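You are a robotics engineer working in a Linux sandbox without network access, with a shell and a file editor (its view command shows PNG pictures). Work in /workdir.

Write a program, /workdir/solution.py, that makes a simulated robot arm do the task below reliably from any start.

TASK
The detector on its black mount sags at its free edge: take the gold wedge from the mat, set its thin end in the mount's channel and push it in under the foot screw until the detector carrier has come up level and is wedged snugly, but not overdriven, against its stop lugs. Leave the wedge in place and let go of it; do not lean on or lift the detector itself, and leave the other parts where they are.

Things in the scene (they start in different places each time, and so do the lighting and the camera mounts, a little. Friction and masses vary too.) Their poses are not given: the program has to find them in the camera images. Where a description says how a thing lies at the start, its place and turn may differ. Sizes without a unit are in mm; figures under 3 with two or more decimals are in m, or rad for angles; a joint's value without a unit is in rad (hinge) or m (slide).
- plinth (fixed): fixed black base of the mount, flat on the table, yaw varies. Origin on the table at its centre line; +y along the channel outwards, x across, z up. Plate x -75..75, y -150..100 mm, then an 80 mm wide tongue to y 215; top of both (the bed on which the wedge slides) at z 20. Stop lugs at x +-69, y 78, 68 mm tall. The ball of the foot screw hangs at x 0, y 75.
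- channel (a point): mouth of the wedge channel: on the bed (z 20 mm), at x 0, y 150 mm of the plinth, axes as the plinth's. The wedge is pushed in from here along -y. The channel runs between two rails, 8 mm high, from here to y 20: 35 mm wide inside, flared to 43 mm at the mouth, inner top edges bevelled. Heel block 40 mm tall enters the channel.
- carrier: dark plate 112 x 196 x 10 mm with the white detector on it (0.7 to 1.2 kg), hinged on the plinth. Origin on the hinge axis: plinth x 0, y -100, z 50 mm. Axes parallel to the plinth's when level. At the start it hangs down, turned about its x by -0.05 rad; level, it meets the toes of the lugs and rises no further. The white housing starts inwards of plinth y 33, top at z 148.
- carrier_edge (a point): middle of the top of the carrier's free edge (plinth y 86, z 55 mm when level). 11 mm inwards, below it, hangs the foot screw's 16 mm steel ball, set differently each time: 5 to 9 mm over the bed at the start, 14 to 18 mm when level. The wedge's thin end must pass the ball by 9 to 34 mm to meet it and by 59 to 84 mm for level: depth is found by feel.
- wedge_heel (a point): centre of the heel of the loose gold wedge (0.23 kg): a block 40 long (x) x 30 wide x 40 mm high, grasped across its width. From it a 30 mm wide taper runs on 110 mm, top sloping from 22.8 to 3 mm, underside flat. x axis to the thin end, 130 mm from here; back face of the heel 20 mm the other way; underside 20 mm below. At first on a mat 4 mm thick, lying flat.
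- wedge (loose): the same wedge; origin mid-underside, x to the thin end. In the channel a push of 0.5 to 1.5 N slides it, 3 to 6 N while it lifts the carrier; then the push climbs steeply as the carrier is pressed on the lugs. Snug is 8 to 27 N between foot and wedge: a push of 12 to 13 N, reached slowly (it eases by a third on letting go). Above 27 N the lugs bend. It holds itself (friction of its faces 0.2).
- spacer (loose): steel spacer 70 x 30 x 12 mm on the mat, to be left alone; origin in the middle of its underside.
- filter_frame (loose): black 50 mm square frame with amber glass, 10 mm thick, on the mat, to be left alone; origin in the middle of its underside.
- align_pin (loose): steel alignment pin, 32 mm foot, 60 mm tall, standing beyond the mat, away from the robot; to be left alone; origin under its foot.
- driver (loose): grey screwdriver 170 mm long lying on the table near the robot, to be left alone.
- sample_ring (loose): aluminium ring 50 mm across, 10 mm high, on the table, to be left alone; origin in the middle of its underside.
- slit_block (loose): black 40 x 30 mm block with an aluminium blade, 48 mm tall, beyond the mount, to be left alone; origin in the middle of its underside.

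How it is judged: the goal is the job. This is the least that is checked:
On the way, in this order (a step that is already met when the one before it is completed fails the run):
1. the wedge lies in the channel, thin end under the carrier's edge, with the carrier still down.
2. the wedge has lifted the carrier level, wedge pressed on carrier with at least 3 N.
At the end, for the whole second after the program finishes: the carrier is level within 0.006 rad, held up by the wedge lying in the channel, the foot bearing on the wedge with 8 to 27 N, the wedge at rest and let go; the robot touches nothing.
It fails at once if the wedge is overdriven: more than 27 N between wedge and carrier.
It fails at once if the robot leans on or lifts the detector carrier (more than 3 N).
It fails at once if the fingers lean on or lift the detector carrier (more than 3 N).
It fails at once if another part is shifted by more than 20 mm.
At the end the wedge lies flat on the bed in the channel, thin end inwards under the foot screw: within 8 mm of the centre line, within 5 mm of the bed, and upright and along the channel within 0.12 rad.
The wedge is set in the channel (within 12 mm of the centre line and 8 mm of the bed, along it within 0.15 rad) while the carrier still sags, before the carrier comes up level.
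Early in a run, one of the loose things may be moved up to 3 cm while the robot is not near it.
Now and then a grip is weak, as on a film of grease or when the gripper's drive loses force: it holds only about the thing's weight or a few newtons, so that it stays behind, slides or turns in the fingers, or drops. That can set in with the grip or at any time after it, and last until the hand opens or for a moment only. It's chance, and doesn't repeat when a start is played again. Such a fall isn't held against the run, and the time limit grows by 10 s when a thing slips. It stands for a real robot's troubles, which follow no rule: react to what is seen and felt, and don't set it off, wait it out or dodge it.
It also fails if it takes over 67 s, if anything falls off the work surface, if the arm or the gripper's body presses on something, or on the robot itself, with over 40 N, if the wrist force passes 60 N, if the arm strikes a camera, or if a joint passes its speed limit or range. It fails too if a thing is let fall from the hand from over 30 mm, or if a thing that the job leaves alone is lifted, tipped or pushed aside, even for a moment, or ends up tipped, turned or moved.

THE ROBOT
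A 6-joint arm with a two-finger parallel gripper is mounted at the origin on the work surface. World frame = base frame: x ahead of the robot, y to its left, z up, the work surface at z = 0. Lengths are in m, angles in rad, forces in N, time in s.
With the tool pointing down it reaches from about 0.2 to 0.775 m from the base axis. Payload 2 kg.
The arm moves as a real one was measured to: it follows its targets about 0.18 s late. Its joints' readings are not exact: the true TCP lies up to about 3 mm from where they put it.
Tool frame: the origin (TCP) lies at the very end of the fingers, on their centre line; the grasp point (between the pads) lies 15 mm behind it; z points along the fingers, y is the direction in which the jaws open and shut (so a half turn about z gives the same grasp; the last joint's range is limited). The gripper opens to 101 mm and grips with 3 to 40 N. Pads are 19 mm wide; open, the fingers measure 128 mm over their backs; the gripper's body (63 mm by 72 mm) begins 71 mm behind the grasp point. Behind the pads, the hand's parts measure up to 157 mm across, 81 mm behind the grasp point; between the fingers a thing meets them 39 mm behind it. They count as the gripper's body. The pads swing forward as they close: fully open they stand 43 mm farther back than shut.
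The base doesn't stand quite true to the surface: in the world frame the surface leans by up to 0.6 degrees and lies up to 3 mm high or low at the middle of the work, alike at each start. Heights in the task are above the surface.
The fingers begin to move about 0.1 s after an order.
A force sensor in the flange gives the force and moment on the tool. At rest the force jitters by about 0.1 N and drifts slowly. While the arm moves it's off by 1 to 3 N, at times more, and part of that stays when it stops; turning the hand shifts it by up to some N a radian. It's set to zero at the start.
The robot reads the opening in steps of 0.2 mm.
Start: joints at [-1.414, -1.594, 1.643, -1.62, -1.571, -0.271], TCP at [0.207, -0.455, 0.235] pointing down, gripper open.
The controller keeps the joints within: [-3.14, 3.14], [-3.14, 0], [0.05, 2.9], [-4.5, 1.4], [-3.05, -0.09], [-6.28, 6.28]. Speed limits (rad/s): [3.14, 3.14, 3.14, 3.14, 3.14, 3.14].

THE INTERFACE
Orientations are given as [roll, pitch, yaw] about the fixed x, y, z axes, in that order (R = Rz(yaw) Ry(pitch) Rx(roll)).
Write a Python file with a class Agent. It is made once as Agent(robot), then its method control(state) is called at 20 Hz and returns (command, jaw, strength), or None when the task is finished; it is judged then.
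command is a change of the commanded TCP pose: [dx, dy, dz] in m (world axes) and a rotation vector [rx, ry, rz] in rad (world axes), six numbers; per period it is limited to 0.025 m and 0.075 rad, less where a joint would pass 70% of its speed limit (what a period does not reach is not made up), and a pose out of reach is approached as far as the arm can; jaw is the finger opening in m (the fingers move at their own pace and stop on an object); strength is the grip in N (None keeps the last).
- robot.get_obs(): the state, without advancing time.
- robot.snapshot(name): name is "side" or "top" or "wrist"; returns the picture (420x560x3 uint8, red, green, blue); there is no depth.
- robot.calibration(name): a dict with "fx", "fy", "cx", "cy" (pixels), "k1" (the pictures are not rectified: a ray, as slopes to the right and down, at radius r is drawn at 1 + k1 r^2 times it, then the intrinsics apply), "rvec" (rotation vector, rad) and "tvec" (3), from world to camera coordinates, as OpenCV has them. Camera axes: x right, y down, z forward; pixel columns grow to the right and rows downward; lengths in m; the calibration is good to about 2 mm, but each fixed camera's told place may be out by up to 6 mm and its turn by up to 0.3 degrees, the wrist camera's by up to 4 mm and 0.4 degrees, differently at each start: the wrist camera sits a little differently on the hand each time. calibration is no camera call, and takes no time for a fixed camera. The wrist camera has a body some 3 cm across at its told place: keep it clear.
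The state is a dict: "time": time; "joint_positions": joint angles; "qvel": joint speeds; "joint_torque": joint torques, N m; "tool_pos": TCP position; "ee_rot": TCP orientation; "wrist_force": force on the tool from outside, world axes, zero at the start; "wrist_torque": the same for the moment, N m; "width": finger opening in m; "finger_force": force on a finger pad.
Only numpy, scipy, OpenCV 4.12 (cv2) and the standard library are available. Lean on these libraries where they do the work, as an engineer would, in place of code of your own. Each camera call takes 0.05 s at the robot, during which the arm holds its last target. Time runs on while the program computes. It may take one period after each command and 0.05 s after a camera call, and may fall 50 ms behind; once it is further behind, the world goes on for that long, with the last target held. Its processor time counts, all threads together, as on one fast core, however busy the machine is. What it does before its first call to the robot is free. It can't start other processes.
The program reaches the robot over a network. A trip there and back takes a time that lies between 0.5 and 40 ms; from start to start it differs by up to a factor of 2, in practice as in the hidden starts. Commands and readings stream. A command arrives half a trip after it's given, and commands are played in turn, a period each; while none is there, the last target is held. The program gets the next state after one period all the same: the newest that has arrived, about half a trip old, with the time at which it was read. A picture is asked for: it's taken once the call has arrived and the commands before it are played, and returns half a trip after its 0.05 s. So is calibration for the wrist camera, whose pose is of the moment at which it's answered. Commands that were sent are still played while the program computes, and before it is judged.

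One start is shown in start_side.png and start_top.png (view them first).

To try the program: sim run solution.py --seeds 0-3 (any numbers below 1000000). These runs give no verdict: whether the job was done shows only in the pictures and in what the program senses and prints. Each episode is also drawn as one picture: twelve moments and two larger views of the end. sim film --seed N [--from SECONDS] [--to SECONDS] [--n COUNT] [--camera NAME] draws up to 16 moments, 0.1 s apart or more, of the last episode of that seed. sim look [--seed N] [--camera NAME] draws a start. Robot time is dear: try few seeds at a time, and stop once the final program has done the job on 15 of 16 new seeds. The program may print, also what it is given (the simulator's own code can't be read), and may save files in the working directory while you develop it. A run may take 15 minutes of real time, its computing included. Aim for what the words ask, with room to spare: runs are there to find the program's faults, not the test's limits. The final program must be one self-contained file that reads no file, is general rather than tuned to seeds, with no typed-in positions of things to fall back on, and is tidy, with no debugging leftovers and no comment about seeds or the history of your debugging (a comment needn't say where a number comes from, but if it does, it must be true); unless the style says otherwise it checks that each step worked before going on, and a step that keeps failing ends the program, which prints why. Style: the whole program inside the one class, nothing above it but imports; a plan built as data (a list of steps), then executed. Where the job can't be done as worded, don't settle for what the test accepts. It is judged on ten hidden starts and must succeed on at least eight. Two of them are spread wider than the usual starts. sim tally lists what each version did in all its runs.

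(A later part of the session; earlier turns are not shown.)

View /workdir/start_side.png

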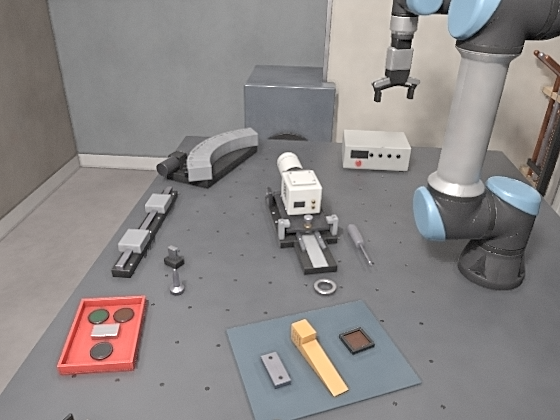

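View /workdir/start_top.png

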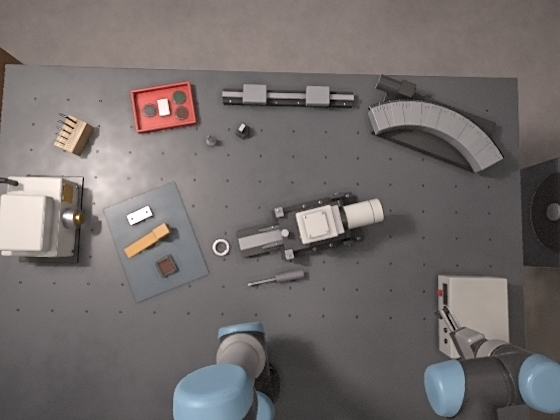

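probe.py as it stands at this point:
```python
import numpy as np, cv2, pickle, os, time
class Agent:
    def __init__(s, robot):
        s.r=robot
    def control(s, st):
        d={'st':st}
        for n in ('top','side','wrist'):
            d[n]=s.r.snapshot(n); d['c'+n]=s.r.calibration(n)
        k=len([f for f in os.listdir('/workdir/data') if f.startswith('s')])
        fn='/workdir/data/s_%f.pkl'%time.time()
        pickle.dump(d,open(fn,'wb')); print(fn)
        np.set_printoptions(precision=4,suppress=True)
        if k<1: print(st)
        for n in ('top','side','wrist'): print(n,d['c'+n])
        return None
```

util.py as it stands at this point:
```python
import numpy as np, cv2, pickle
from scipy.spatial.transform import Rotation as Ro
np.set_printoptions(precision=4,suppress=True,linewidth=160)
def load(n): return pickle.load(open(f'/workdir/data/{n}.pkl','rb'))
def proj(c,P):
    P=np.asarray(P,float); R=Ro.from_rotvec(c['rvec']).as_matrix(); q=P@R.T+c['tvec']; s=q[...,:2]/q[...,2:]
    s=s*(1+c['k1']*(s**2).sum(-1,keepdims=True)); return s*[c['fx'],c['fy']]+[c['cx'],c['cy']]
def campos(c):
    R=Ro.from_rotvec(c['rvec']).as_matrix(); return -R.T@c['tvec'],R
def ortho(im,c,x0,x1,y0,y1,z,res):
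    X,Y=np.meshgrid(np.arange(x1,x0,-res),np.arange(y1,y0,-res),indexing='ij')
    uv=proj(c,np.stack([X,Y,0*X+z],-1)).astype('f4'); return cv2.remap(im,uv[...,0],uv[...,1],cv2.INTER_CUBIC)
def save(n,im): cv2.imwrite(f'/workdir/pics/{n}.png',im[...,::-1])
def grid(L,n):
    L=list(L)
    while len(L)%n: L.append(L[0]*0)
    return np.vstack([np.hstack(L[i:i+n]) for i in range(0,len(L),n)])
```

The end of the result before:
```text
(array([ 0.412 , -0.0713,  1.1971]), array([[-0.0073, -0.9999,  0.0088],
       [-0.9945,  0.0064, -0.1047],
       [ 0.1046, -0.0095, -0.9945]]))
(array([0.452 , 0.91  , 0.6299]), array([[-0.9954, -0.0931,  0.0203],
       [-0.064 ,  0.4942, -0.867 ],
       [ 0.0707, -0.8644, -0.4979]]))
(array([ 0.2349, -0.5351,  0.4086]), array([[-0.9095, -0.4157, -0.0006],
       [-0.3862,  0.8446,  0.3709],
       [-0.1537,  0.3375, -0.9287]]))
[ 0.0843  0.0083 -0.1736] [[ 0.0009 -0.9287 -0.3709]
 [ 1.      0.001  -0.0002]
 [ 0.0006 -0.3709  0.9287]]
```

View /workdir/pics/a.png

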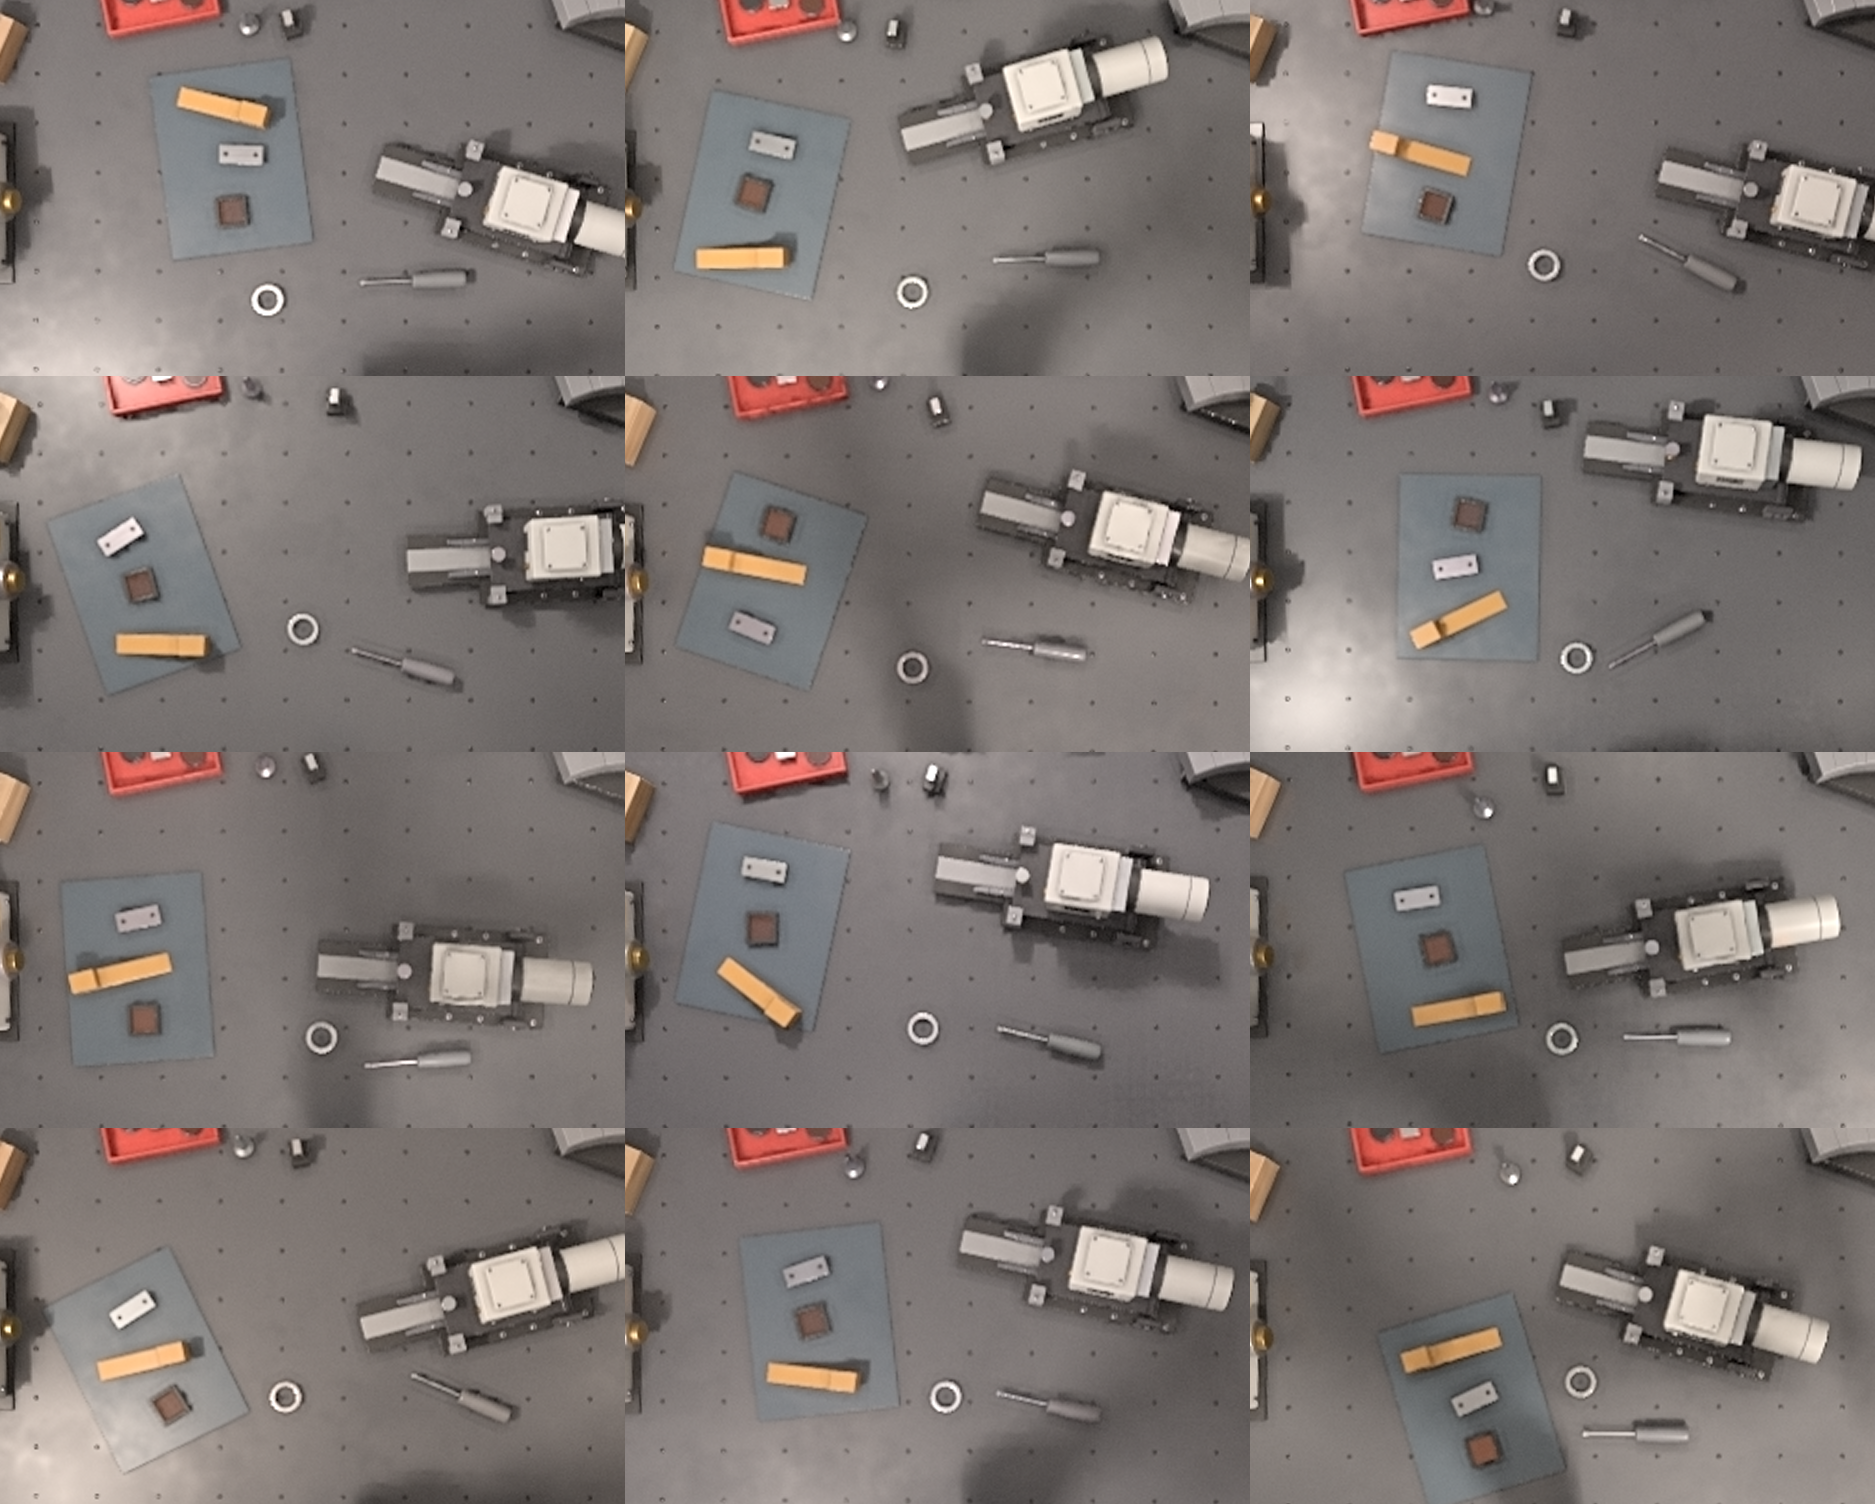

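```bash
cd /workdir; cat > probe.py <<'E'
import numpy as np, cv2, pickle, os, time
from scipy.spatial.transform import Rotation as Ro
class Agent:
    def __init__(s, robot):
        s.r=robot; s.g=None; s.log=[]
    def control(s, st):
        s.st=st; s.log.append(st)
        if s.g is None:
            s.p=np.array(st['tool_pos']); s.R=Ro.from_euler('xyz',st['ee_rot']); s.g=s.run()
        return next(s.g,None)
    def move(s,p,yaw,T,jaw=0.06):
        p0,R0=s.p.copy(),s.R; R1=Ro.from_euler('xyz',[np.pi,0,yaw]); rv=(R1*R0.inv()).as_rotvec(); n=int(T*20); u0=0
        for i in range(1,n+1):
            t=i/n; u=t*t*(3-2*t); yield np.r_[(np.array(p)-p0)*(u-u0),rv*(u-u0)],jaw,20; u0=u
        s.p=np.array(p); s.R=R1
        for i in range(10): yield np.zeros(6),jaw,20
    def run(s):
        out=[]
        for p,yaw,T,jaw in [((.5,-.1,.24),-1.57,2,.06),((.5,-.1,.14),-1.57,1,.06),((.5,-.05,.10),-1.57,1,.03),((.5,-.05,.10),-1.57,.5,.0),((.62,.2,.12),0,2,.06),((.62,.2,.12),1.57,1.8,.06)]:
            yield from s.move(p,yaw,T,jaw)
            d={'st':s.st}
            for n in ('wrist','side'):
                d[n]=s.r.snapshot(n); d['c'+n]=s.r.calibration(n)
            out.append(d); print(s.st['time'],s.st['tool_pos'],s.st['ee_rot'],s.st['wrist_force'],s.st['width'],s.st['joint_positions'])
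        pickle.dump((out,s.log),open('/workdir/data/w0.pkl','wb'))
E
sim run probe.py --seeds 0; python3 -c "
from util import *
o,l=load('w0')
save('a',grid([cv2.resize(d['wrist'],None,fx=1.6,fy=1.6,interpolation=cv2.INTER_CUBIC) for d in o],2))
for s in l[::2]: print(round(s['time'],2),s['tool_pos'],s['wrist_force'],s['wrist_torque'])
"
```

View /workdir/pics/a.png

```text
seed 0: ran (13.34 s)
  peaks (forces smoothed over 0.04 s; joint_speed as a share of its limit): {'wrist_N': 0.66, 'joint_speed': 0.41}
  printed:
    2.5 [ 0.49996747 -0.10005884  0.24001009] [-3.14158566e+00 -2.10325497e-05 -1.56991200e+00] [ 2.79522404 -1.47843295 -0.71561898] 0.06004 [-0.46344  -1.570272  1.607256 -1.607796 -1.570812  1.106472]
    4.125 [ 0.50000585 -0.10000542  0.14004942] [ 3.14156746e+00 -4.91681804e-06 -1.57000800e+00] [ 3.09600506 -1.21123445  0.15554843] 0.06004 [-0.463308 -1.530852  1.826232 -1.866156 -1.570812  1.1067  ]
    5.7417 [ 0.50001017 -0.05003195  0.10003431] [-3.14158372e+00 -2.02842387e-05 -1.56999600e+00] [ 3.69914772 -1.8789501  -0.20896119] 0.03002 [-0.369648 -1.514904  1.918104 -1.974012 -1.570812  1.200348]
    6.8667 [ 0.49999985 -0.04999249  0.10000134] [ 3.14158356e+00 -4.10001493e-07 -1.56999600e+00] [ 3.45761031 -1.70676604 -0.45717754] -0.0 [-0.369588 -1.514892  1.918176 -1.974072 -1.5708    1.200408]
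    9.4917 [0.6199815  0.19997553 0.12000458] [-3.14158273e+00 -1.47133445e-05 -2.52000008e-04] [-9.98915894 -4.05315348 -0.20436792] 0.06004 [ 0.104832 -1.186332  1.453464 -1.837944 -1.570788  0.105084]
    11.9167 [0.62000463 0.19999335 0.12000551] [ 3.14158988e+00 -8.66866849e-06  1.56966000e+00] [ -7.18052436 -17.40802322  -0.25653112] 0.06004 [ 0.104856 -1.18626   1.453356 -1.837896 -1.570788 -1.464804]
seed 0 drawn, picture: /workdir/pics/film_13_0.png
1 run
0.0 [ 0.2074 -0.4549  0.235 ] [0. 0. 0.] [-0.     -0.0004  0.0003]
0.1 [ 0.2075 -0.4549  0.235 ] [-0.1137 -0.2351  0.1317] [-0.0168  0.0132  0.0075]
0.2 [ 0.2085 -0.4536  0.235 ] [-1.6241 -0.0853 -0.477 ] [-0.0533  0.0925  0.0029]
0.3 [ 0.2121 -0.4492  0.2349] [-1.5687 -1.3264  0.2412] [-0.1002  0.0998 -0.0104]
0.4 [ 0.2191 -0.4409  0.2351] [-0.9485 -0.8281  0.4046] [-0.0874  0.0551 -0.0126]
0.5 [ 0.2293 -0.4287  0.2353] [-0.2901 -0.8775 -0.1493] [-0.0892  0.055  -0.0033]
0.6 [ 0.2425 -0.413   0.2356] [-0.687  -1.1006 -0.159 ] [-0.0764  0.0365 -0.0047]
0.7 [ 0.2583 -0.3943  0.2359] [-0.7598 -0.643  -0.4374] [-0.0542  0.0327 -0.0031]
0.8 [ 0.2761 -0.373   0.2362] [-0.0825 -0.2897 -0.8875] [-0.0419  0.0131 -0.0034]
0.9 [ 0.2956 -0.3497  0.2365] [ 0.3521 -0.83   -0.6052] [-0.0198 -0.0087  0.0013]
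1.0 [ 0.3162 -0.3249  0.2369] [ 0.6922 -0.3678 -1.0524] [-0.0353  0.0047 -0.0073]
1.1 [ 0.3376 -0.2991  0.2373] [ 1.4203 -0.4791 -0.7708] [-0.0168 -0.0307 -0.0011]
1.2 [ 0.3593 -0.2729  0.2376] [ 2.7062  0.2099 -0.9347] [-0.0123 -0.0615 -0.0066]
1.3 [ 0.3808 -0.2468  0.238 ] [ 0.6513 -0.6939 -0.4436] [ 0.003  -0.0547 -0.0014]
1.4 [ 0.4017 -0.2213  0.2384] [ 2.1776  0.9799 -0.7198] [ 0.0133 -0.0793  0.0012]
1.5 [ 0.4217 -0.1969  0.2388] [ 2.6943  0.6558 -0.3689] [ 0.03   -0.0846  0.0039]
1.6 [ 0.4403 -0.1742  0.2391] [ 3.0584  0.2963 -0.6191] [ 0.0207 -0.1127 -0.0016]
1.7 [ 0.457  -0.1536  0.2394] [ 2.6447 -1.2415 -0.3485] [-0.0023 -0.1044 -0.0085]
1.8 [ 0.4714 -0.1358  0.2396] [ 2.971  -1.2644 -0.6316] [-0.0061 -0.139  -0.0073]
1.9 [ 0.4831 -0.1212  0.2398] [ 3.9709 -1.622  -0.3523] [ 0.0005 -0.1587 -0.0101]
2.0 [ 0.4917 -0.1105  0.2399] [ 3.2744 -0.9587 -0.8581] [ 0.0473 -0.1367 -0.0057]
2.1 [ 0.4967 -0.1041  0.24  ] [ 3.0917 -1.1673 -0.5748] [ 0.0255 -0.1268 -0.0061]
2.2 [ 0.4989 -0.1014  0.24  ] [ 3.054  -0.9637 -0.508 ] [ 0.0109 -0.1219 -0.0067]
2.3 [ 0.4996 -0.1005  0.24  ] [ 2.4325 -0.7877 -0.3215] [-0.0197 -0.0761 -0.0032]
2.4 [ 0.4999 -0.1002  0.24  ] [ 2.7542 -1.194  -0.8648] [-0.0366 -0.084  -0.0041]
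2.5 [ 0.5    -0.1001  0.24  ] [ 2.7952 -1.4784 -0.7156] [-0.0381 -0.0799 -0.0061]
2.73 [ 0.5  -0.1   0.24] [ 2.9349 -1.4767 -1.0713] [-0.0374 -0.0804 -0.0084]
2.83 [ 0.5001 -0.1     0.2386] [ 3.0598 -1.6337  0.3184] [-0.0519 -0.0955 -0.0044]
2.92 [ 0.5001 -0.1001  0.2341] [ 4.3375 -1.4043 -0.0697] [-0.0387 -0.114  -0.0009]
3.02 [ 0.5002 -0.1001  0.2258] [ 3.7333 -2.1161  0.4772] [-0.05   -0.1151 -0.0081]
3.12 [ 0.5002 -0.1001  0.2145] [ 3.4809 -1.8561 -0.5726] [-0.0625 -0.0978 -0.0158]
3.23 [ 0.5003 -0.1001  0.2011] [ 3.4057 -2.2539  1.1503] [-0.0504 -0.1186 -0.0086]
3.33 [ 0.5003 -0.1001  0.1868] [ 4.0392 -2.0699 -0.3302] [-0.0388 -0.1135 -0.0037]
3.42 [ 0.5002 -0.1001  0.1727] [ 3.0575 -1.7751 -0.1863] [-0.0483 -0.1095 -0.0135]
3.52 [ 0.5001 -0.1001  0.1601] [ 3.8779 -0.9711 -0.8808] [-0.0261 -0.1012 -0.0013]
3.62 [ 0.5    -0.1     0.1501] [ 3.2677 -2.2664 -1.4925] [-0.0664 -0.1137 -0.0105]
3.73 [ 0.4999 -0.1     0.144 ] [ 3.0382 -1.4991 -0.9707] [-0.0327 -0.1054 -0.0048]
3.83 [ 0.5    -0.1     0.1414] [ 3.6261 -1.7778 -0.2672] [-0.0488 -0.1116 -0.0082]
3.92 [ 0.5    -0.1     0.1405] [ 3.092  -1.4286 -0.1261] [-0.0416 -0.1022 -0.0046]
4.03 [ 0.5    -0.1     0.1402] [ 3.0494 -1.1189  0.1228] [-0.0375 -0.0982 -0.0008]
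4.12 [ 0.5  -0.1   0.14] [ 3.096  -1.2112  0.1555] [-0.0265 -0.0995 -0.0015]
4.34 [ 0.5  -0.1   0.14] [ 3.0591 -1.1991 -0.0415] [-0.0406 -0.0995 -0.0058]
4.44 [ 0.5    -0.0993  0.1395] [ 3.5411 -1.6454 -0.2948] [-0.0772 -0.1183 -0.0053]
4.54 [ 0.5001 -0.097   0.1376] [ 3.5823 -1.4323  0.1438] [-0.0817 -0.1177 -0.0039]
4.64 [ 0.5001 -0.0929  0.1343] [ 3.4041 -2.1857 -0.3447] [-0.0917 -0.0902 -0.0091]
4.74 [ 0.5001 -0.0873  0.1298] [ 3.4867 -2.3071 -0.2758] [-0.0723 -0.105  -0.0106]
4.84 [ 0.5001 -0.0806  0.1244] [ 3.4336 -1.8022  0.1514] [-0.0607 -0.1086  0.001 ]
4.94 [ 0.5001 -0.0734  0.1187] [ 3.3097 -1.1305 -0.2702] [-0.0255 -0.0708  0.0051]
5.04 [ 0.5001 -0.0664  0.1131] [ 3.8948 -2.0189  0.0995] [-0.0399 -0.1346 -0.0022]
5.14 [ 0.5001 -0.0601  0.1081] [ 2.6976 -2.2656 -1.6429] [-0.0366 -0.1034 -0.007 ]
5.24 [ 0.5    -0.0551  0.1041] [ 3.8003 -1.5583 -0.515 ] [-0.0005 -0.1166 -0.0004]
5.34 [ 0.5    -0.052   0.1016] [ 3.2498 -0.9073 -0.6884] [ 0.0151 -0.0905 -0.0016]
5.44 [ 0.5    -0.0507  0.1006] [ 3.2736 -1.9368  0.0795] [-0.0504 -0.1121 -0.0097]
5.54 [ 0.5    -0.0502  0.1002] [ 3.6244 -2.0305 -0.4648] [-0.0508 -0.1119 -0.0081]
5.64 [ 0.5    -0.0501  0.1001] [ 3.3694 -1.7373 -0.3463] [-0.0506 -0.1106 -0.0063]
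5.74 [ 0.5  -0.05  0.1 ] [ 3.6991 -1.879  -0.209 ] [-0.0633 -0.116  -0.013 ]
5.97 [ 0.5  -0.05  0.1 ] [ 3.4734 -1.9951 -0.1919] [-0.0531 -0.1138 -0.0061]
6.07 [ 0.5  -0.05  0.1 ] [ 3.5633 -1.7694 -0.2498] [-0.0433 -0.1046 -0.0032]
6.17 [ 0.5  -0.05  0.1 ] [ 3.3279 -1.6915 -0.2831] [-0.0499 -0.1151 -0.002 ]
6.27 [ 0.5  -0.05  0.1 ] [ 3.55   -1.9559 -0.403 ] [-0.0516 -0.109  -0.0018]
6.37 [ 0.5  -0.05  0.1 ] [ 3.4635 -1.7984 -0.3459] [-0.0544 -0.107  -0.0072]
6.47 [ 0.5  -0.05  0.1 ] [ 3.4319 -1.7149 -0.2211] [-0.0535 -0.1096 -0.0077]
6.57 [ 0.5  -0.05  0.1 ] [ 3.5234 -1.899  -0.5186] [-0.0522 -0.1105 -0.0062]
6.67 [ 0.5  -0.05  0.1 ] [ 3.4945 -1.861  -0.4371] [-0.0528 -0.1086 -0.0077]
6.77 [ 0.5  -0.05  0.1 ] [ 3.5282 -1.8268 -0.3399] [-0.0522 -0.1121 -0.0144]
6.87 [ 0.5  -0.05  0.1 ] [ 3.4576 -1.7068 -0.4572] [-0.0521 -0.1101 -0.0046]
7.09 [ 0.5  -0.05  0.1 ] [ 3.2081 -1.5102 -0.3478] [-0.05   -0.1088 -0.0108]
7.19 [ 0.5005 -0.0491  0.1001] [ 3.56   -1.2796 -0.1421] [-0.0619 -0.0893  0.0034]
7.29 [ 0.5019 -0.046   0.1003] [ 2.425  -2.4321 -0.7338] [-0.107  -0.06   -0.0149]
7.39 [ 0.5048 -0.0401  0.1008] [ 2.6399 -1.2902  0.529 ] [-0.071  -0.0628 -0.0079]
7.49 [ 0.509  -0.0315  0.1015] [ 1.8927 -0.2647  0.9526] [-0.0433 -0.0359 -0.0046]
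7.59 [ 0.5144 -0.0205  0.1024] [ 1.7013 -0.6953 -0.7238] [-0.0451 -0.0314 -0.0049]
7.69 [ 0.5208 -0.0073  0.1035] [ 0.5822 -0.2689 -0.0579] [-0.0431 -0.0135 -0.0069]
7.79 [0.5281 0.0078 0.1047] [ 0.1397  0.155  -0.0608] [-0.0283  0.0173  0.0014]
7.89 [0.5361 0.0242 0.106 ] [-0.0788  0.619  -0.1434] [-0.007   0.0483  0.0035]
7.99 [0.5445 0.0417 0.1075] [-3.1198 -0.7089 -0.7718] [-0.0033  0.0841  0.0104]
8.09 [0.5533 0.0599 0.1089] [-3.2587  0.7124  0.3636] [0.0173 0.1124 0.0113]
8.19 [0.5622 0.0784 0.1104] [-4.2046  0.4865 -0.0783] [-0.0134  0.1505  0.0126]
8.29 [0.5711 0.0969 0.1119] [-4.5753 -0.8856 -0.4196] [-0.0208  0.1965  0.0249]
8.39 [0.5797 0.1149 0.1134] [-6.4158 -0.7463  0.308 ] [-0.005   0.2331  0.0454]
8.49 [0.5879 0.1321 0.1147] [-7.4725 -0.5074  0.2943] [-0.0062  0.2467  0.0453]
8.59 [0.5955 0.1481 0.116 ] [-7.8568 -1.7097 -1.2523] [-0.0286  0.2822  0.0535]
8.69 [0.6024 0.1626 0.1171] [-8.7625 -2.4053 -0.2792] [-0.0422  0.3032  0.0602]
8.79 [0.6083 0.1751 0.1181] [-8.5591 -2.4147 -0.4635] [-0.0494  0.322   0.0704]
8.89 [0.6131 0.1853 0.1189] [-9.9368 -3.3777 -0.4403] [-0.0556  0.33    0.0776]
8.99 [0.6166 0.1927 0.1195] [-9.8673 -3.7188  0.7066] [-0.0577  0.3255  0.0857]
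9.09 [0.6187 0.1971 0.1198] [-10.4855  -3.7692  -0.0781] [-0.077   0.3417  0.0809]
9.19 [0.6195 0.199  0.1199] [-9.8871 -4.4394  0.206 ] [-0.1121  0.3377  0.0785]
9.29 [0.6199 0.1997 0.12  ] [-9.7801 -4.0488  0.1581] [-0.118   0.3498  0.0774]
9.39 [0.6199 0.1999 0.12  ] [-10.0477  -3.6338   0.0565] [-0.1154  0.3482  0.0836]
9.49 [0.62 0.2  0.12] [-9.9892 -4.0532 -0.2044] [-0.1288  0.3533  0.0802]
9.72 [0.62 0.2  0.12] [-10.0766  -4.2166  -0.2314] [-0.1354  0.3583  0.0808]
9.82 [0.62 0.2  0.12] [-9.6931 -4.2136  0.0407] [-0.1356  0.3479  0.0833]
9.92 [0.62 0.2  0.12] [-10.2245  -4.4398   0.6243] [-0.1377  0.3608  0.0808]
10.02 [0.62 0.2  0.12] [-11.5715  -4.4595  -0.9636] [-0.1677  0.403   0.0933]
10.12 [0.62 0.2  0.12] [-9.766  -4.8108 -0.8027] [-0.16    0.3611  0.0818]
10.22 [0.62 0.2  0.12] [-11.6981  -6.2702  -0.7225] [-0.224   0.3977  0.0925]
10.32 [0.62 0.2  0.12] [-11.6656  -7.4563  -0.072 ] [-0.2334  0.4137  0.1115]
10.42 [0.62 0.2  0.12] [-11.7753  -7.7362   0.1336] [-0.263   0.413   0.1188]
10.52 [0.62 0.2  0.12] [-12.0465  -9.2238  -0.5615] [-0.3047  0.4244  0.135 ]
10.62 [0.62 0.2  0.12] [-11.8271 -10.6783  -0.1164] [-0.3427  0.4237  0.1382]
10.72 [0.62 0.2  0.12] [-11.9494 -11.9933   1.563 ] [-0.384   0.4312  0.1549]
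10.82 [0.62 0.2  0.12] [-11.6953 -13.6687   0.1159] [-0.4356  0.4016  0.1598]
10.92 [0.62 0.2  0.12] [-10.2807 -13.8964  -0.9496] [-0.4615  0.3819  0.1651]
11.02 [0.62 0.2  0.12] [-10.1312 -15.2841  -0.1671] [-0.5087  0.3715  0.1742]
11.12 [0.62 0.2  0.12] [-10.6695 -16.4117  -0.8309] [-0.5424  0.3583  0.1813]
11.22 [0.62 0.2  0.12] [-10.1677 -15.9839  -1.5189] [-0.5543  0.3378  0.1822]
11.32 [0.62 0.2  0.12] [ -8.793  -17.3626  -0.5236] [-0.5745  0.2897  0.1782]
11.42 [0.62 0.2  0.12] [ -8.1476 -17.741   -0.913 ] [-0.5839  0.2782  0.1826]
11.52 [0.62 0.2  0.12] [ -7.9702 -17.2933  -0.565 ] [-0.5763  0.2774  0.1813]
11.62 [0.62 0.2  0.12] [ -8.0411 -17.1202  -0.0853] [-0.5774  0.2814  0.1771]
11.72 [0.62 0.2  0.12] [ -7.5695 -17.2919  -0.0981] [-0.5769  0.2669  0.1789]
11.82 [0.62 0.2  0.12] [ -7.3614 -17.4235  -0.3861] [-0.5829  0.2674  0.18  ]
11.92 [0.62 0.2  0.12] [ -7.1805 -17.408   -0.2565] [-0.583   0.256   0.1751]
```

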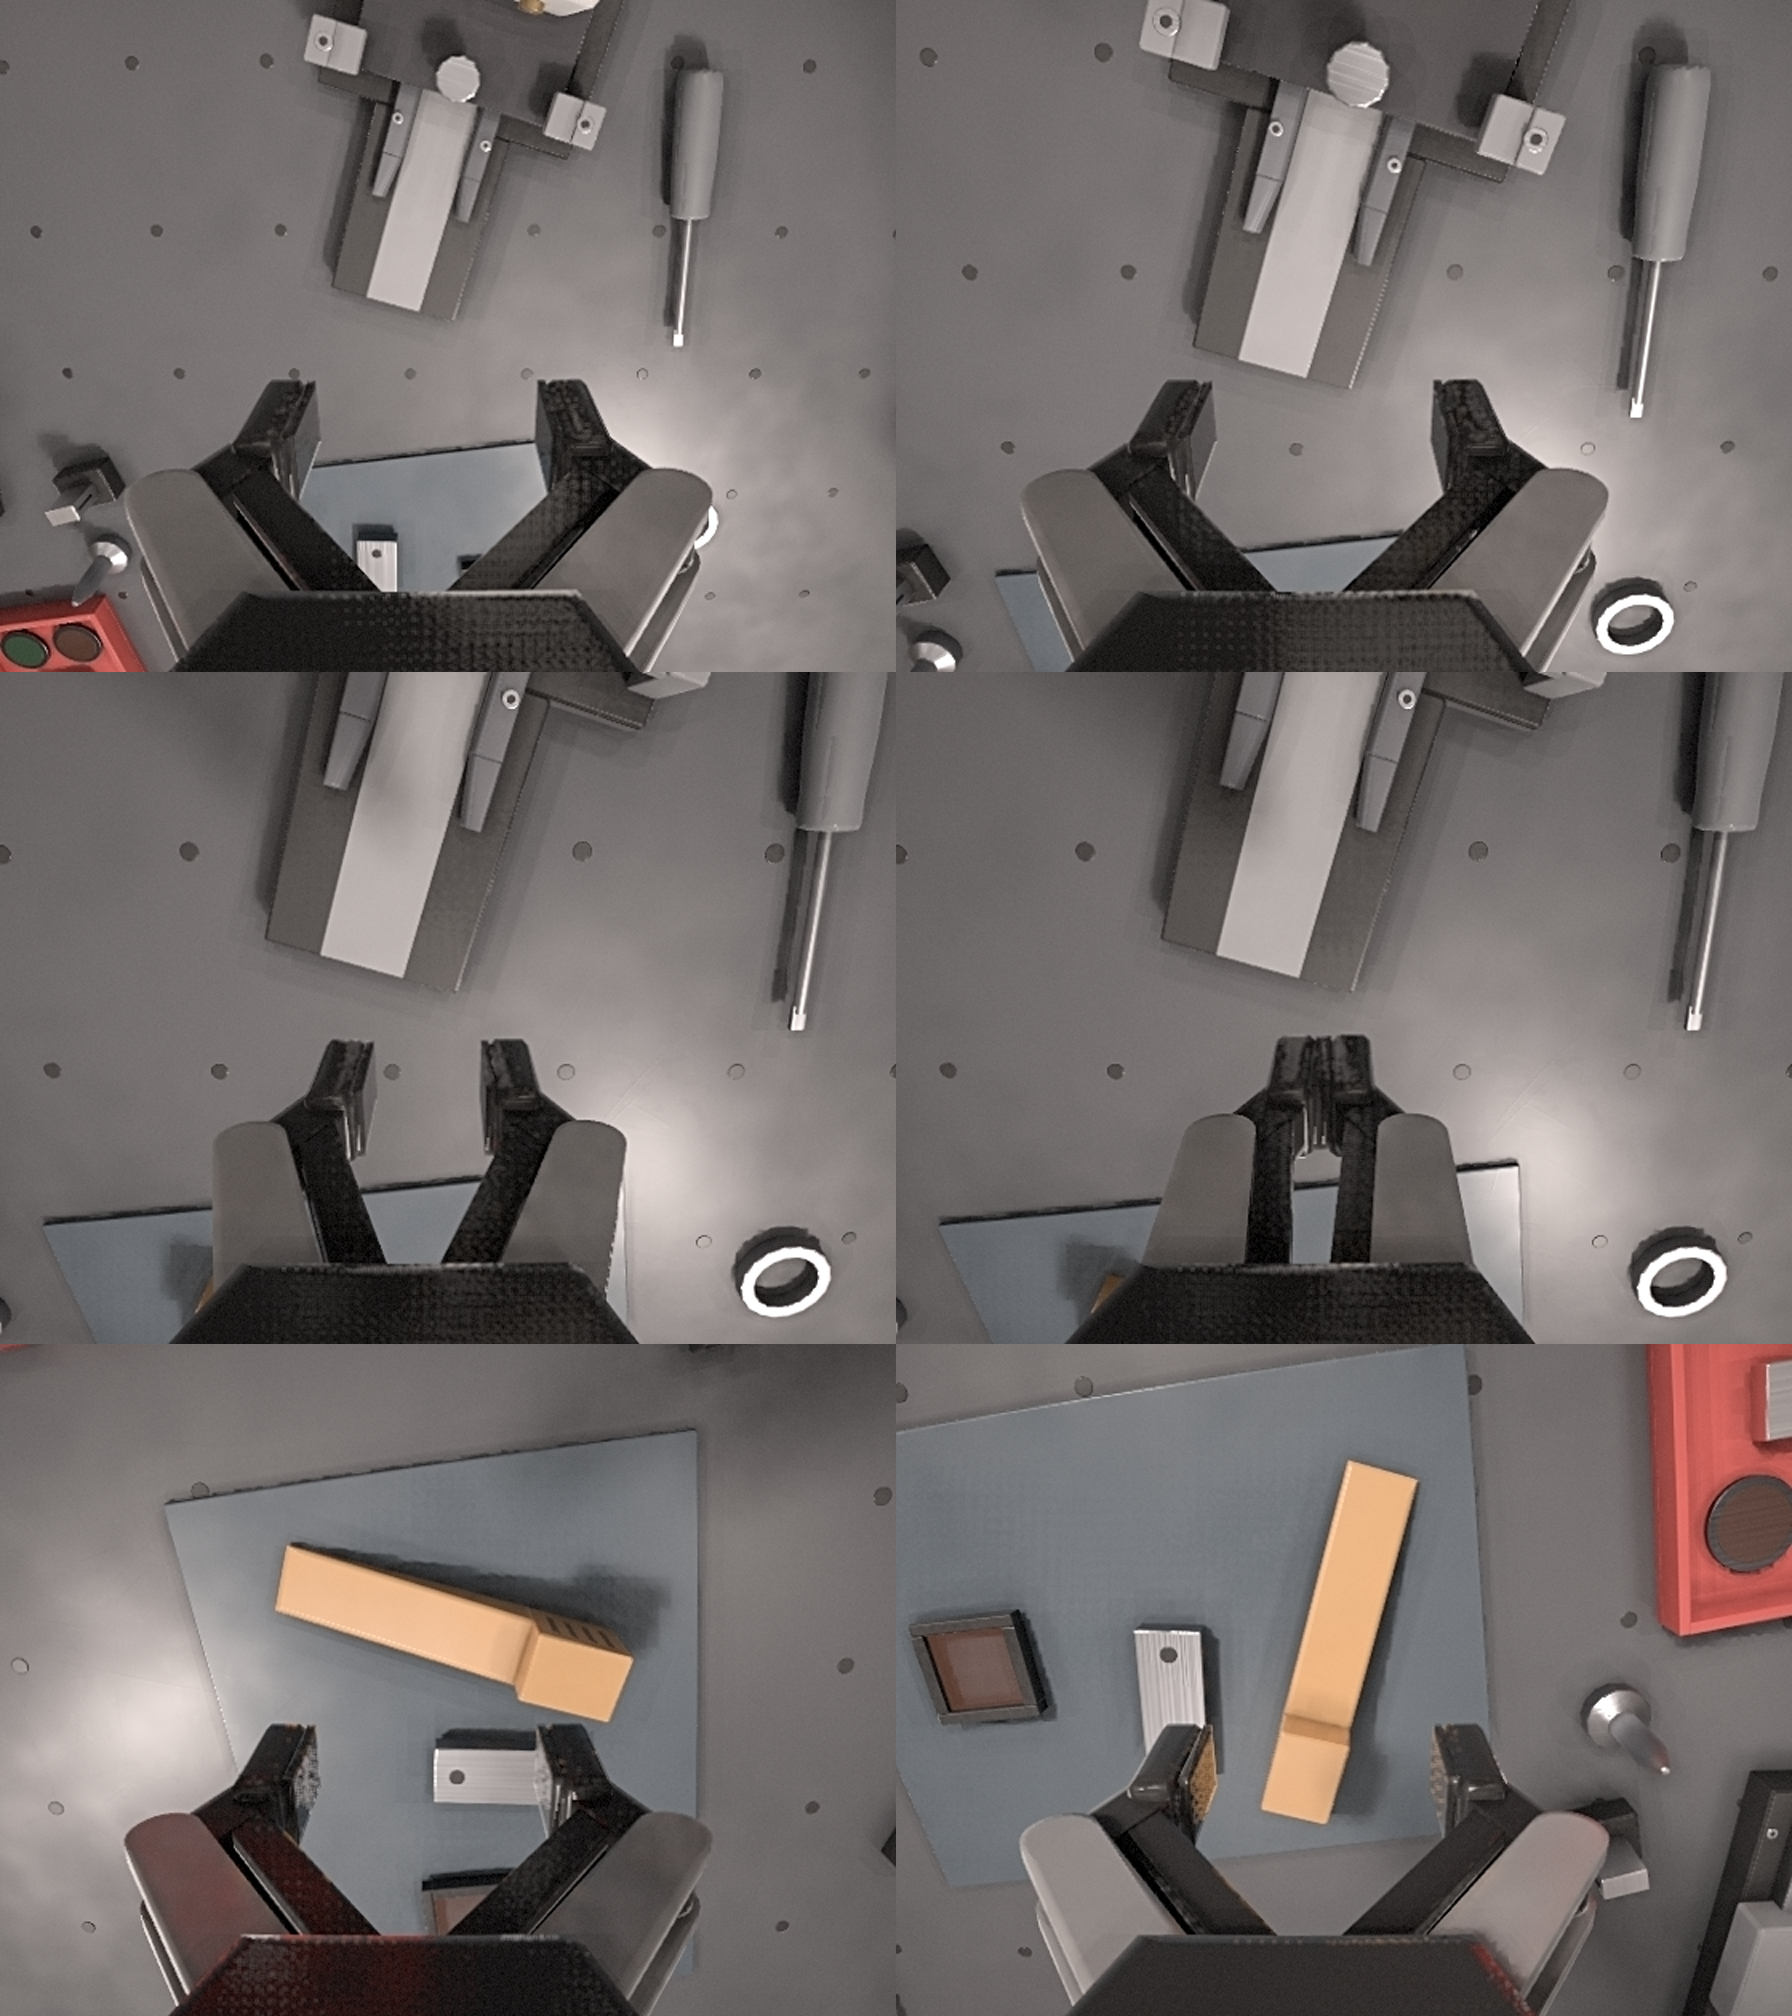

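```bash
cd /workdir; cat > m.py <<'E'
from util import *
o,l=load('w0')
def back(c,uv,z):
    K=np.array([[c['fx'],0,c['cx']],[0,c['fy'],c['cy']],[0,0,1]]); s=cv2.undistortPoints(np.array(uv,float).reshape(-1,1,2),K,np.array([c['k1'],0,0,0]))[:,0]
    p,R=campos(c); d=np.c_[s,np.ones(len(s))]@R; return p+d*((z-p[2])/d[:,2:])
c=o[1]['cwrist']
P=back(c,(np.array([[1239-896,359],[1306-896,377],[1309-896,95],[1379-896,113]])+.5)/1.6-.5,.02); print(P)
e=P[:2].mean(0); a=e-P[2:].mean(0); a/=np.linalg.norm(a); print(np.linalg.norm(P[0]-P[1]),a)
O=e-.215*a; ax=np.array([a[1],-a[0],0]); print(O,np.arctan2(ax[1],ax[0]))
L=[]
for d,z in((o[0],.02),(o[1],.02),(o[0],.068),(o[1],.068)):
    X,Y=np.meshgrid(np.arange(-.1,.1,.00025),np.arange(.02,.24,.00025)); W=O+X[...,None]*ax+Y[...,None]*a; W[...,2]=z
    uv=proj(d['cwrist'],W).astype('f4'); im=cv2.remap(d['wrist'],uv[...,0],uv[...,1],cv2.INTER_CUBIC)
    im[::40,::4]=(0,255,0); im[::4,::40]=(0,255,0); im[:,400]=(255,0,0); L.append(im)
save('a',grid(L,2))
im=o[4]['wrist']; h=cv2.cvtColor(im,cv2.COLOR_RGB2HSV)
for u,v in [(250,160),(360,205),(360,172),(368,182),(300,152),(100,200),(330,195)]: print(im[v,u],h[v,u])
d=load('s0'); save('b',np.vstack([cv2.resize(d[n][100:340,100:420],None,fx=4,fy=4,interpolation=cv2.INTER_CUBIC) for n in('top','side')]))
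E
python3 m.py
```

View /workdir/pics/a.png

View /workdir/pics/b.png

```text
[[ 0.5449 -0.0565  0.02  ]
 [ 0.5123 -0.0469  0.02  ]
 [ 0.5083 -0.1784  0.02  ]
 [ 0.4785 -0.1711  0.02  ]]
0.03401400885273811 [0.275  0.9614 0.    ]
[ 0.4695 -0.2584  0.02  ] -0.2785903725021754
[238 189 147] [ 14  98 238]
[227 174 125] [ 14 115 227]
[56 48 41] [14 68 56]
[61 44 32] [ 12 121  61]
[48 48 48] [ 0  0 48]
[206 196 192] [  9  17 206]
[200 148 105] [ 14 121 200]
```

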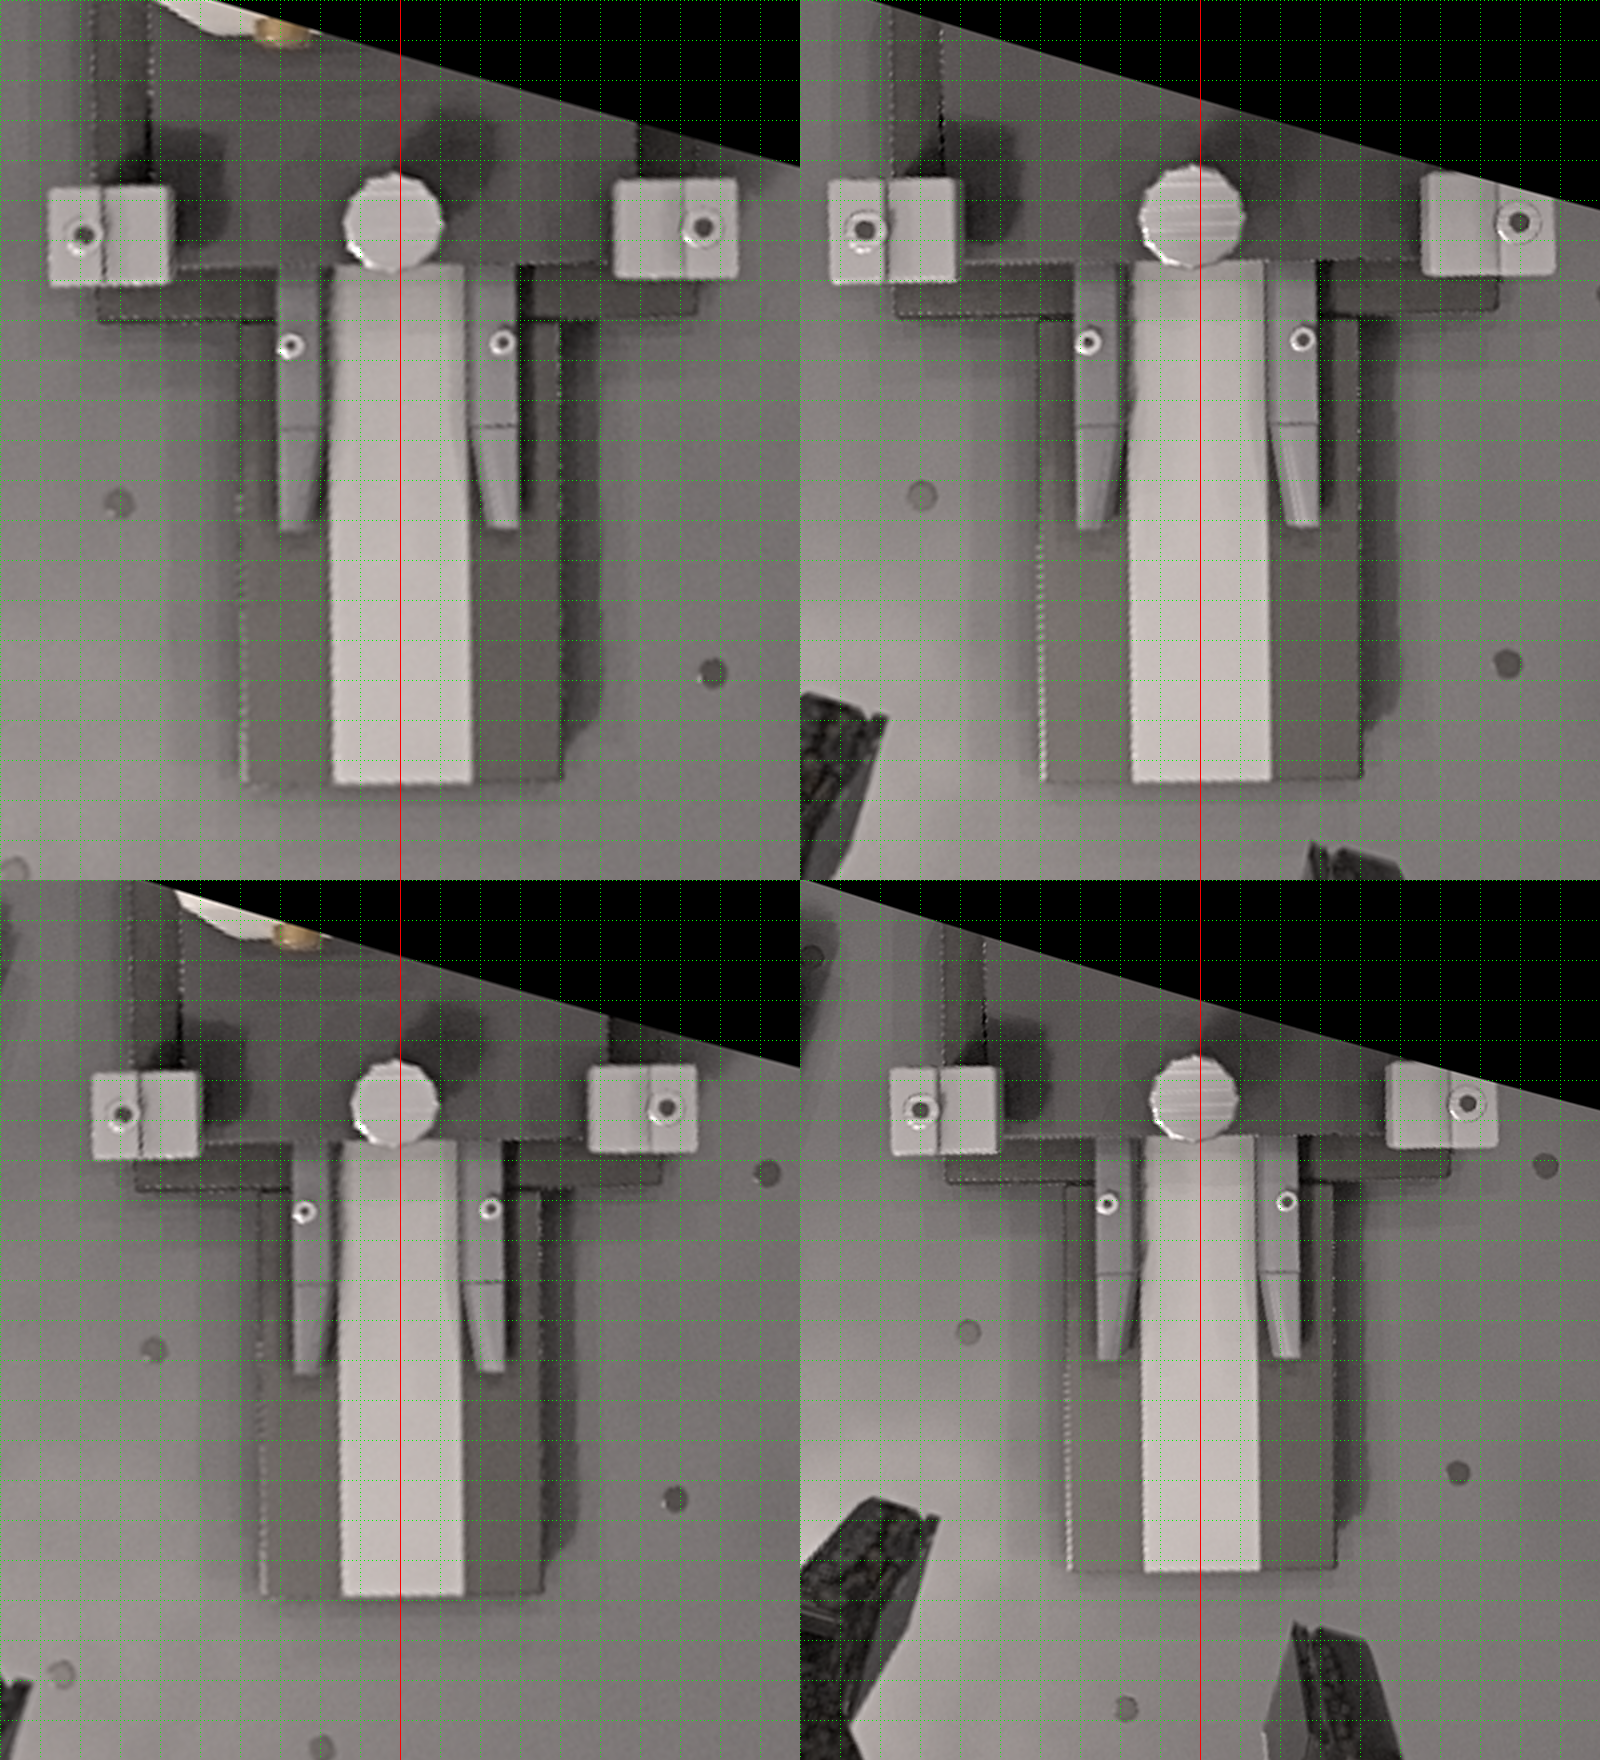

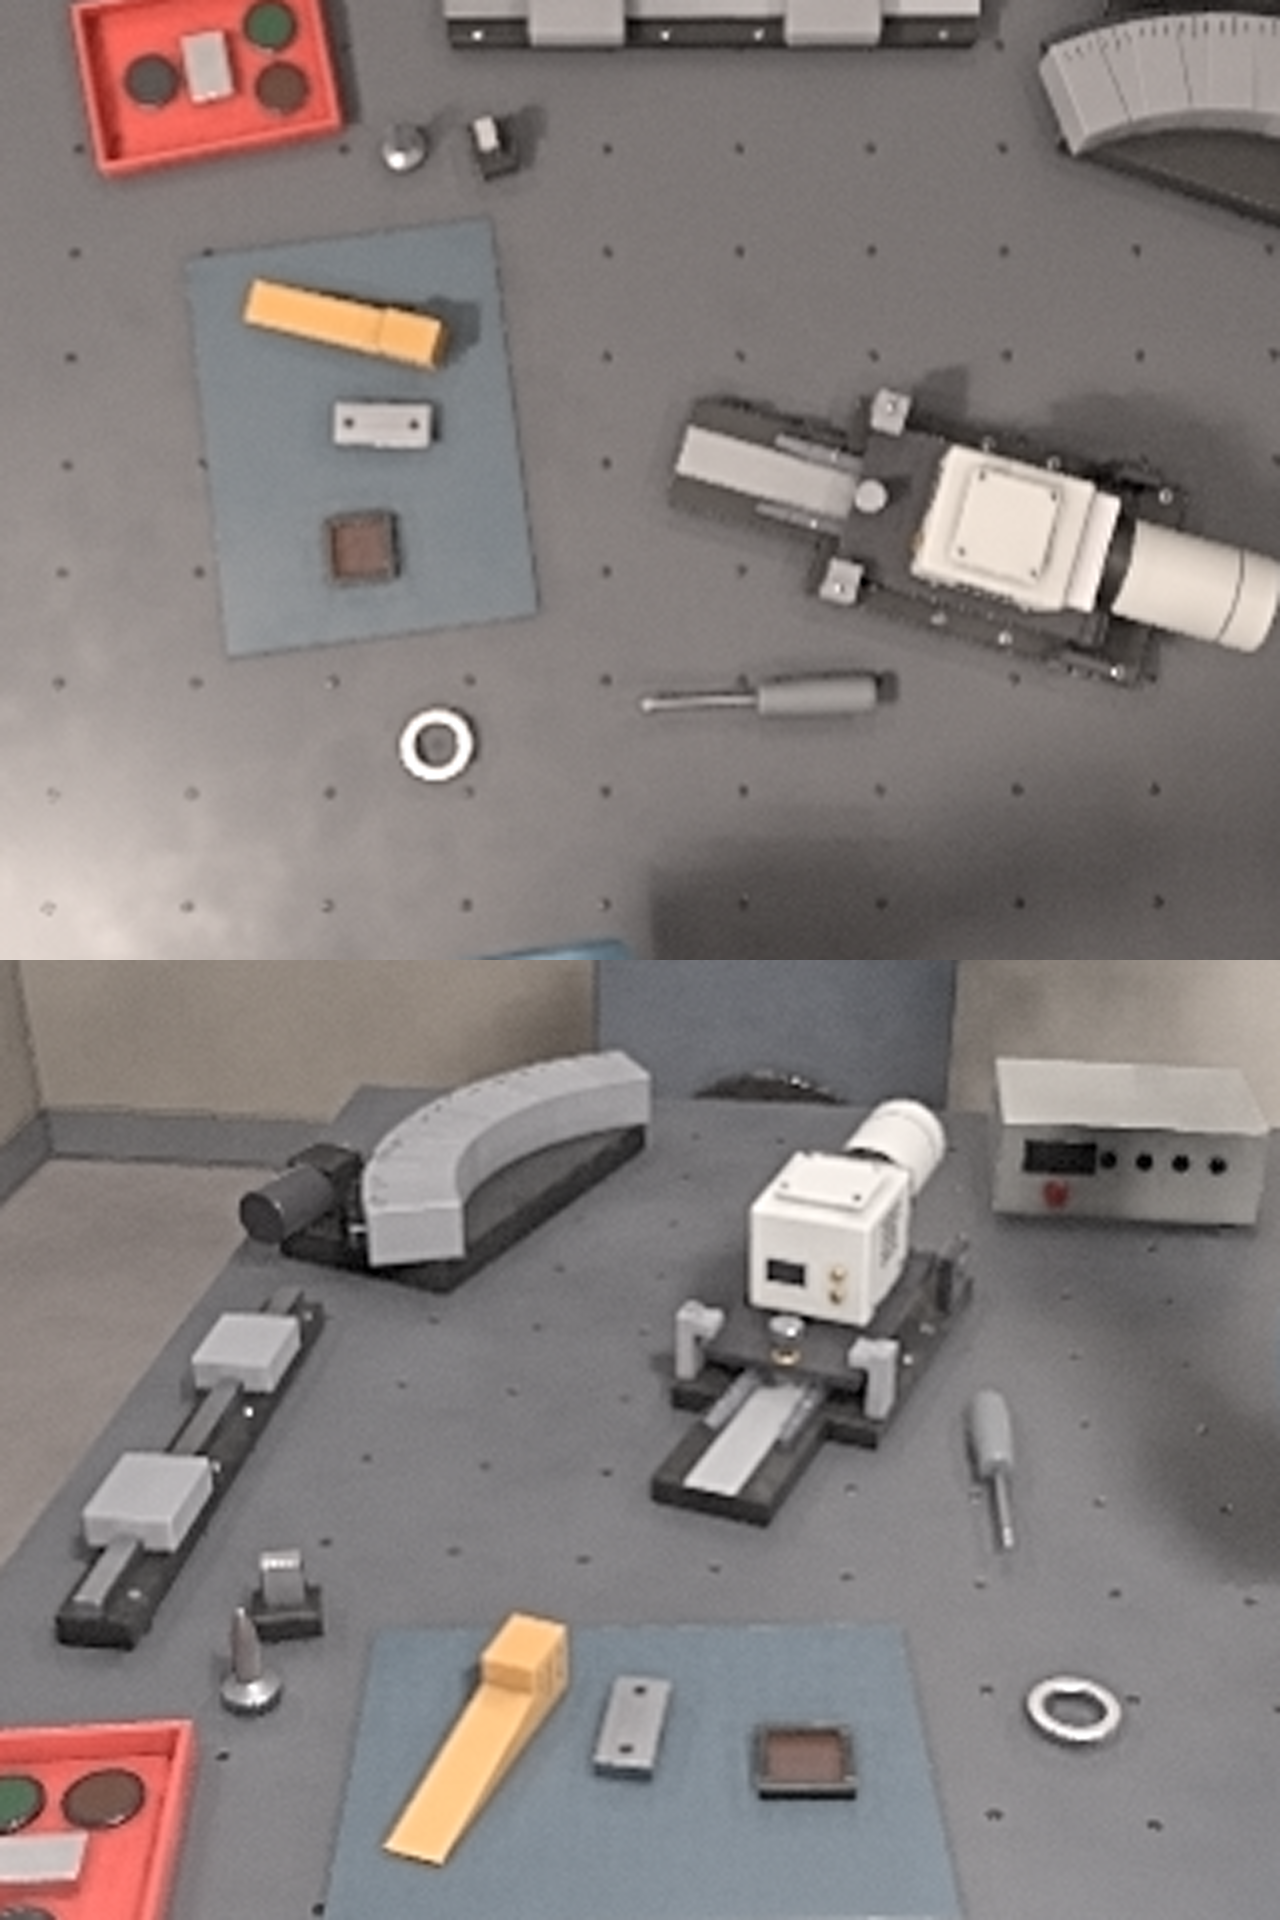

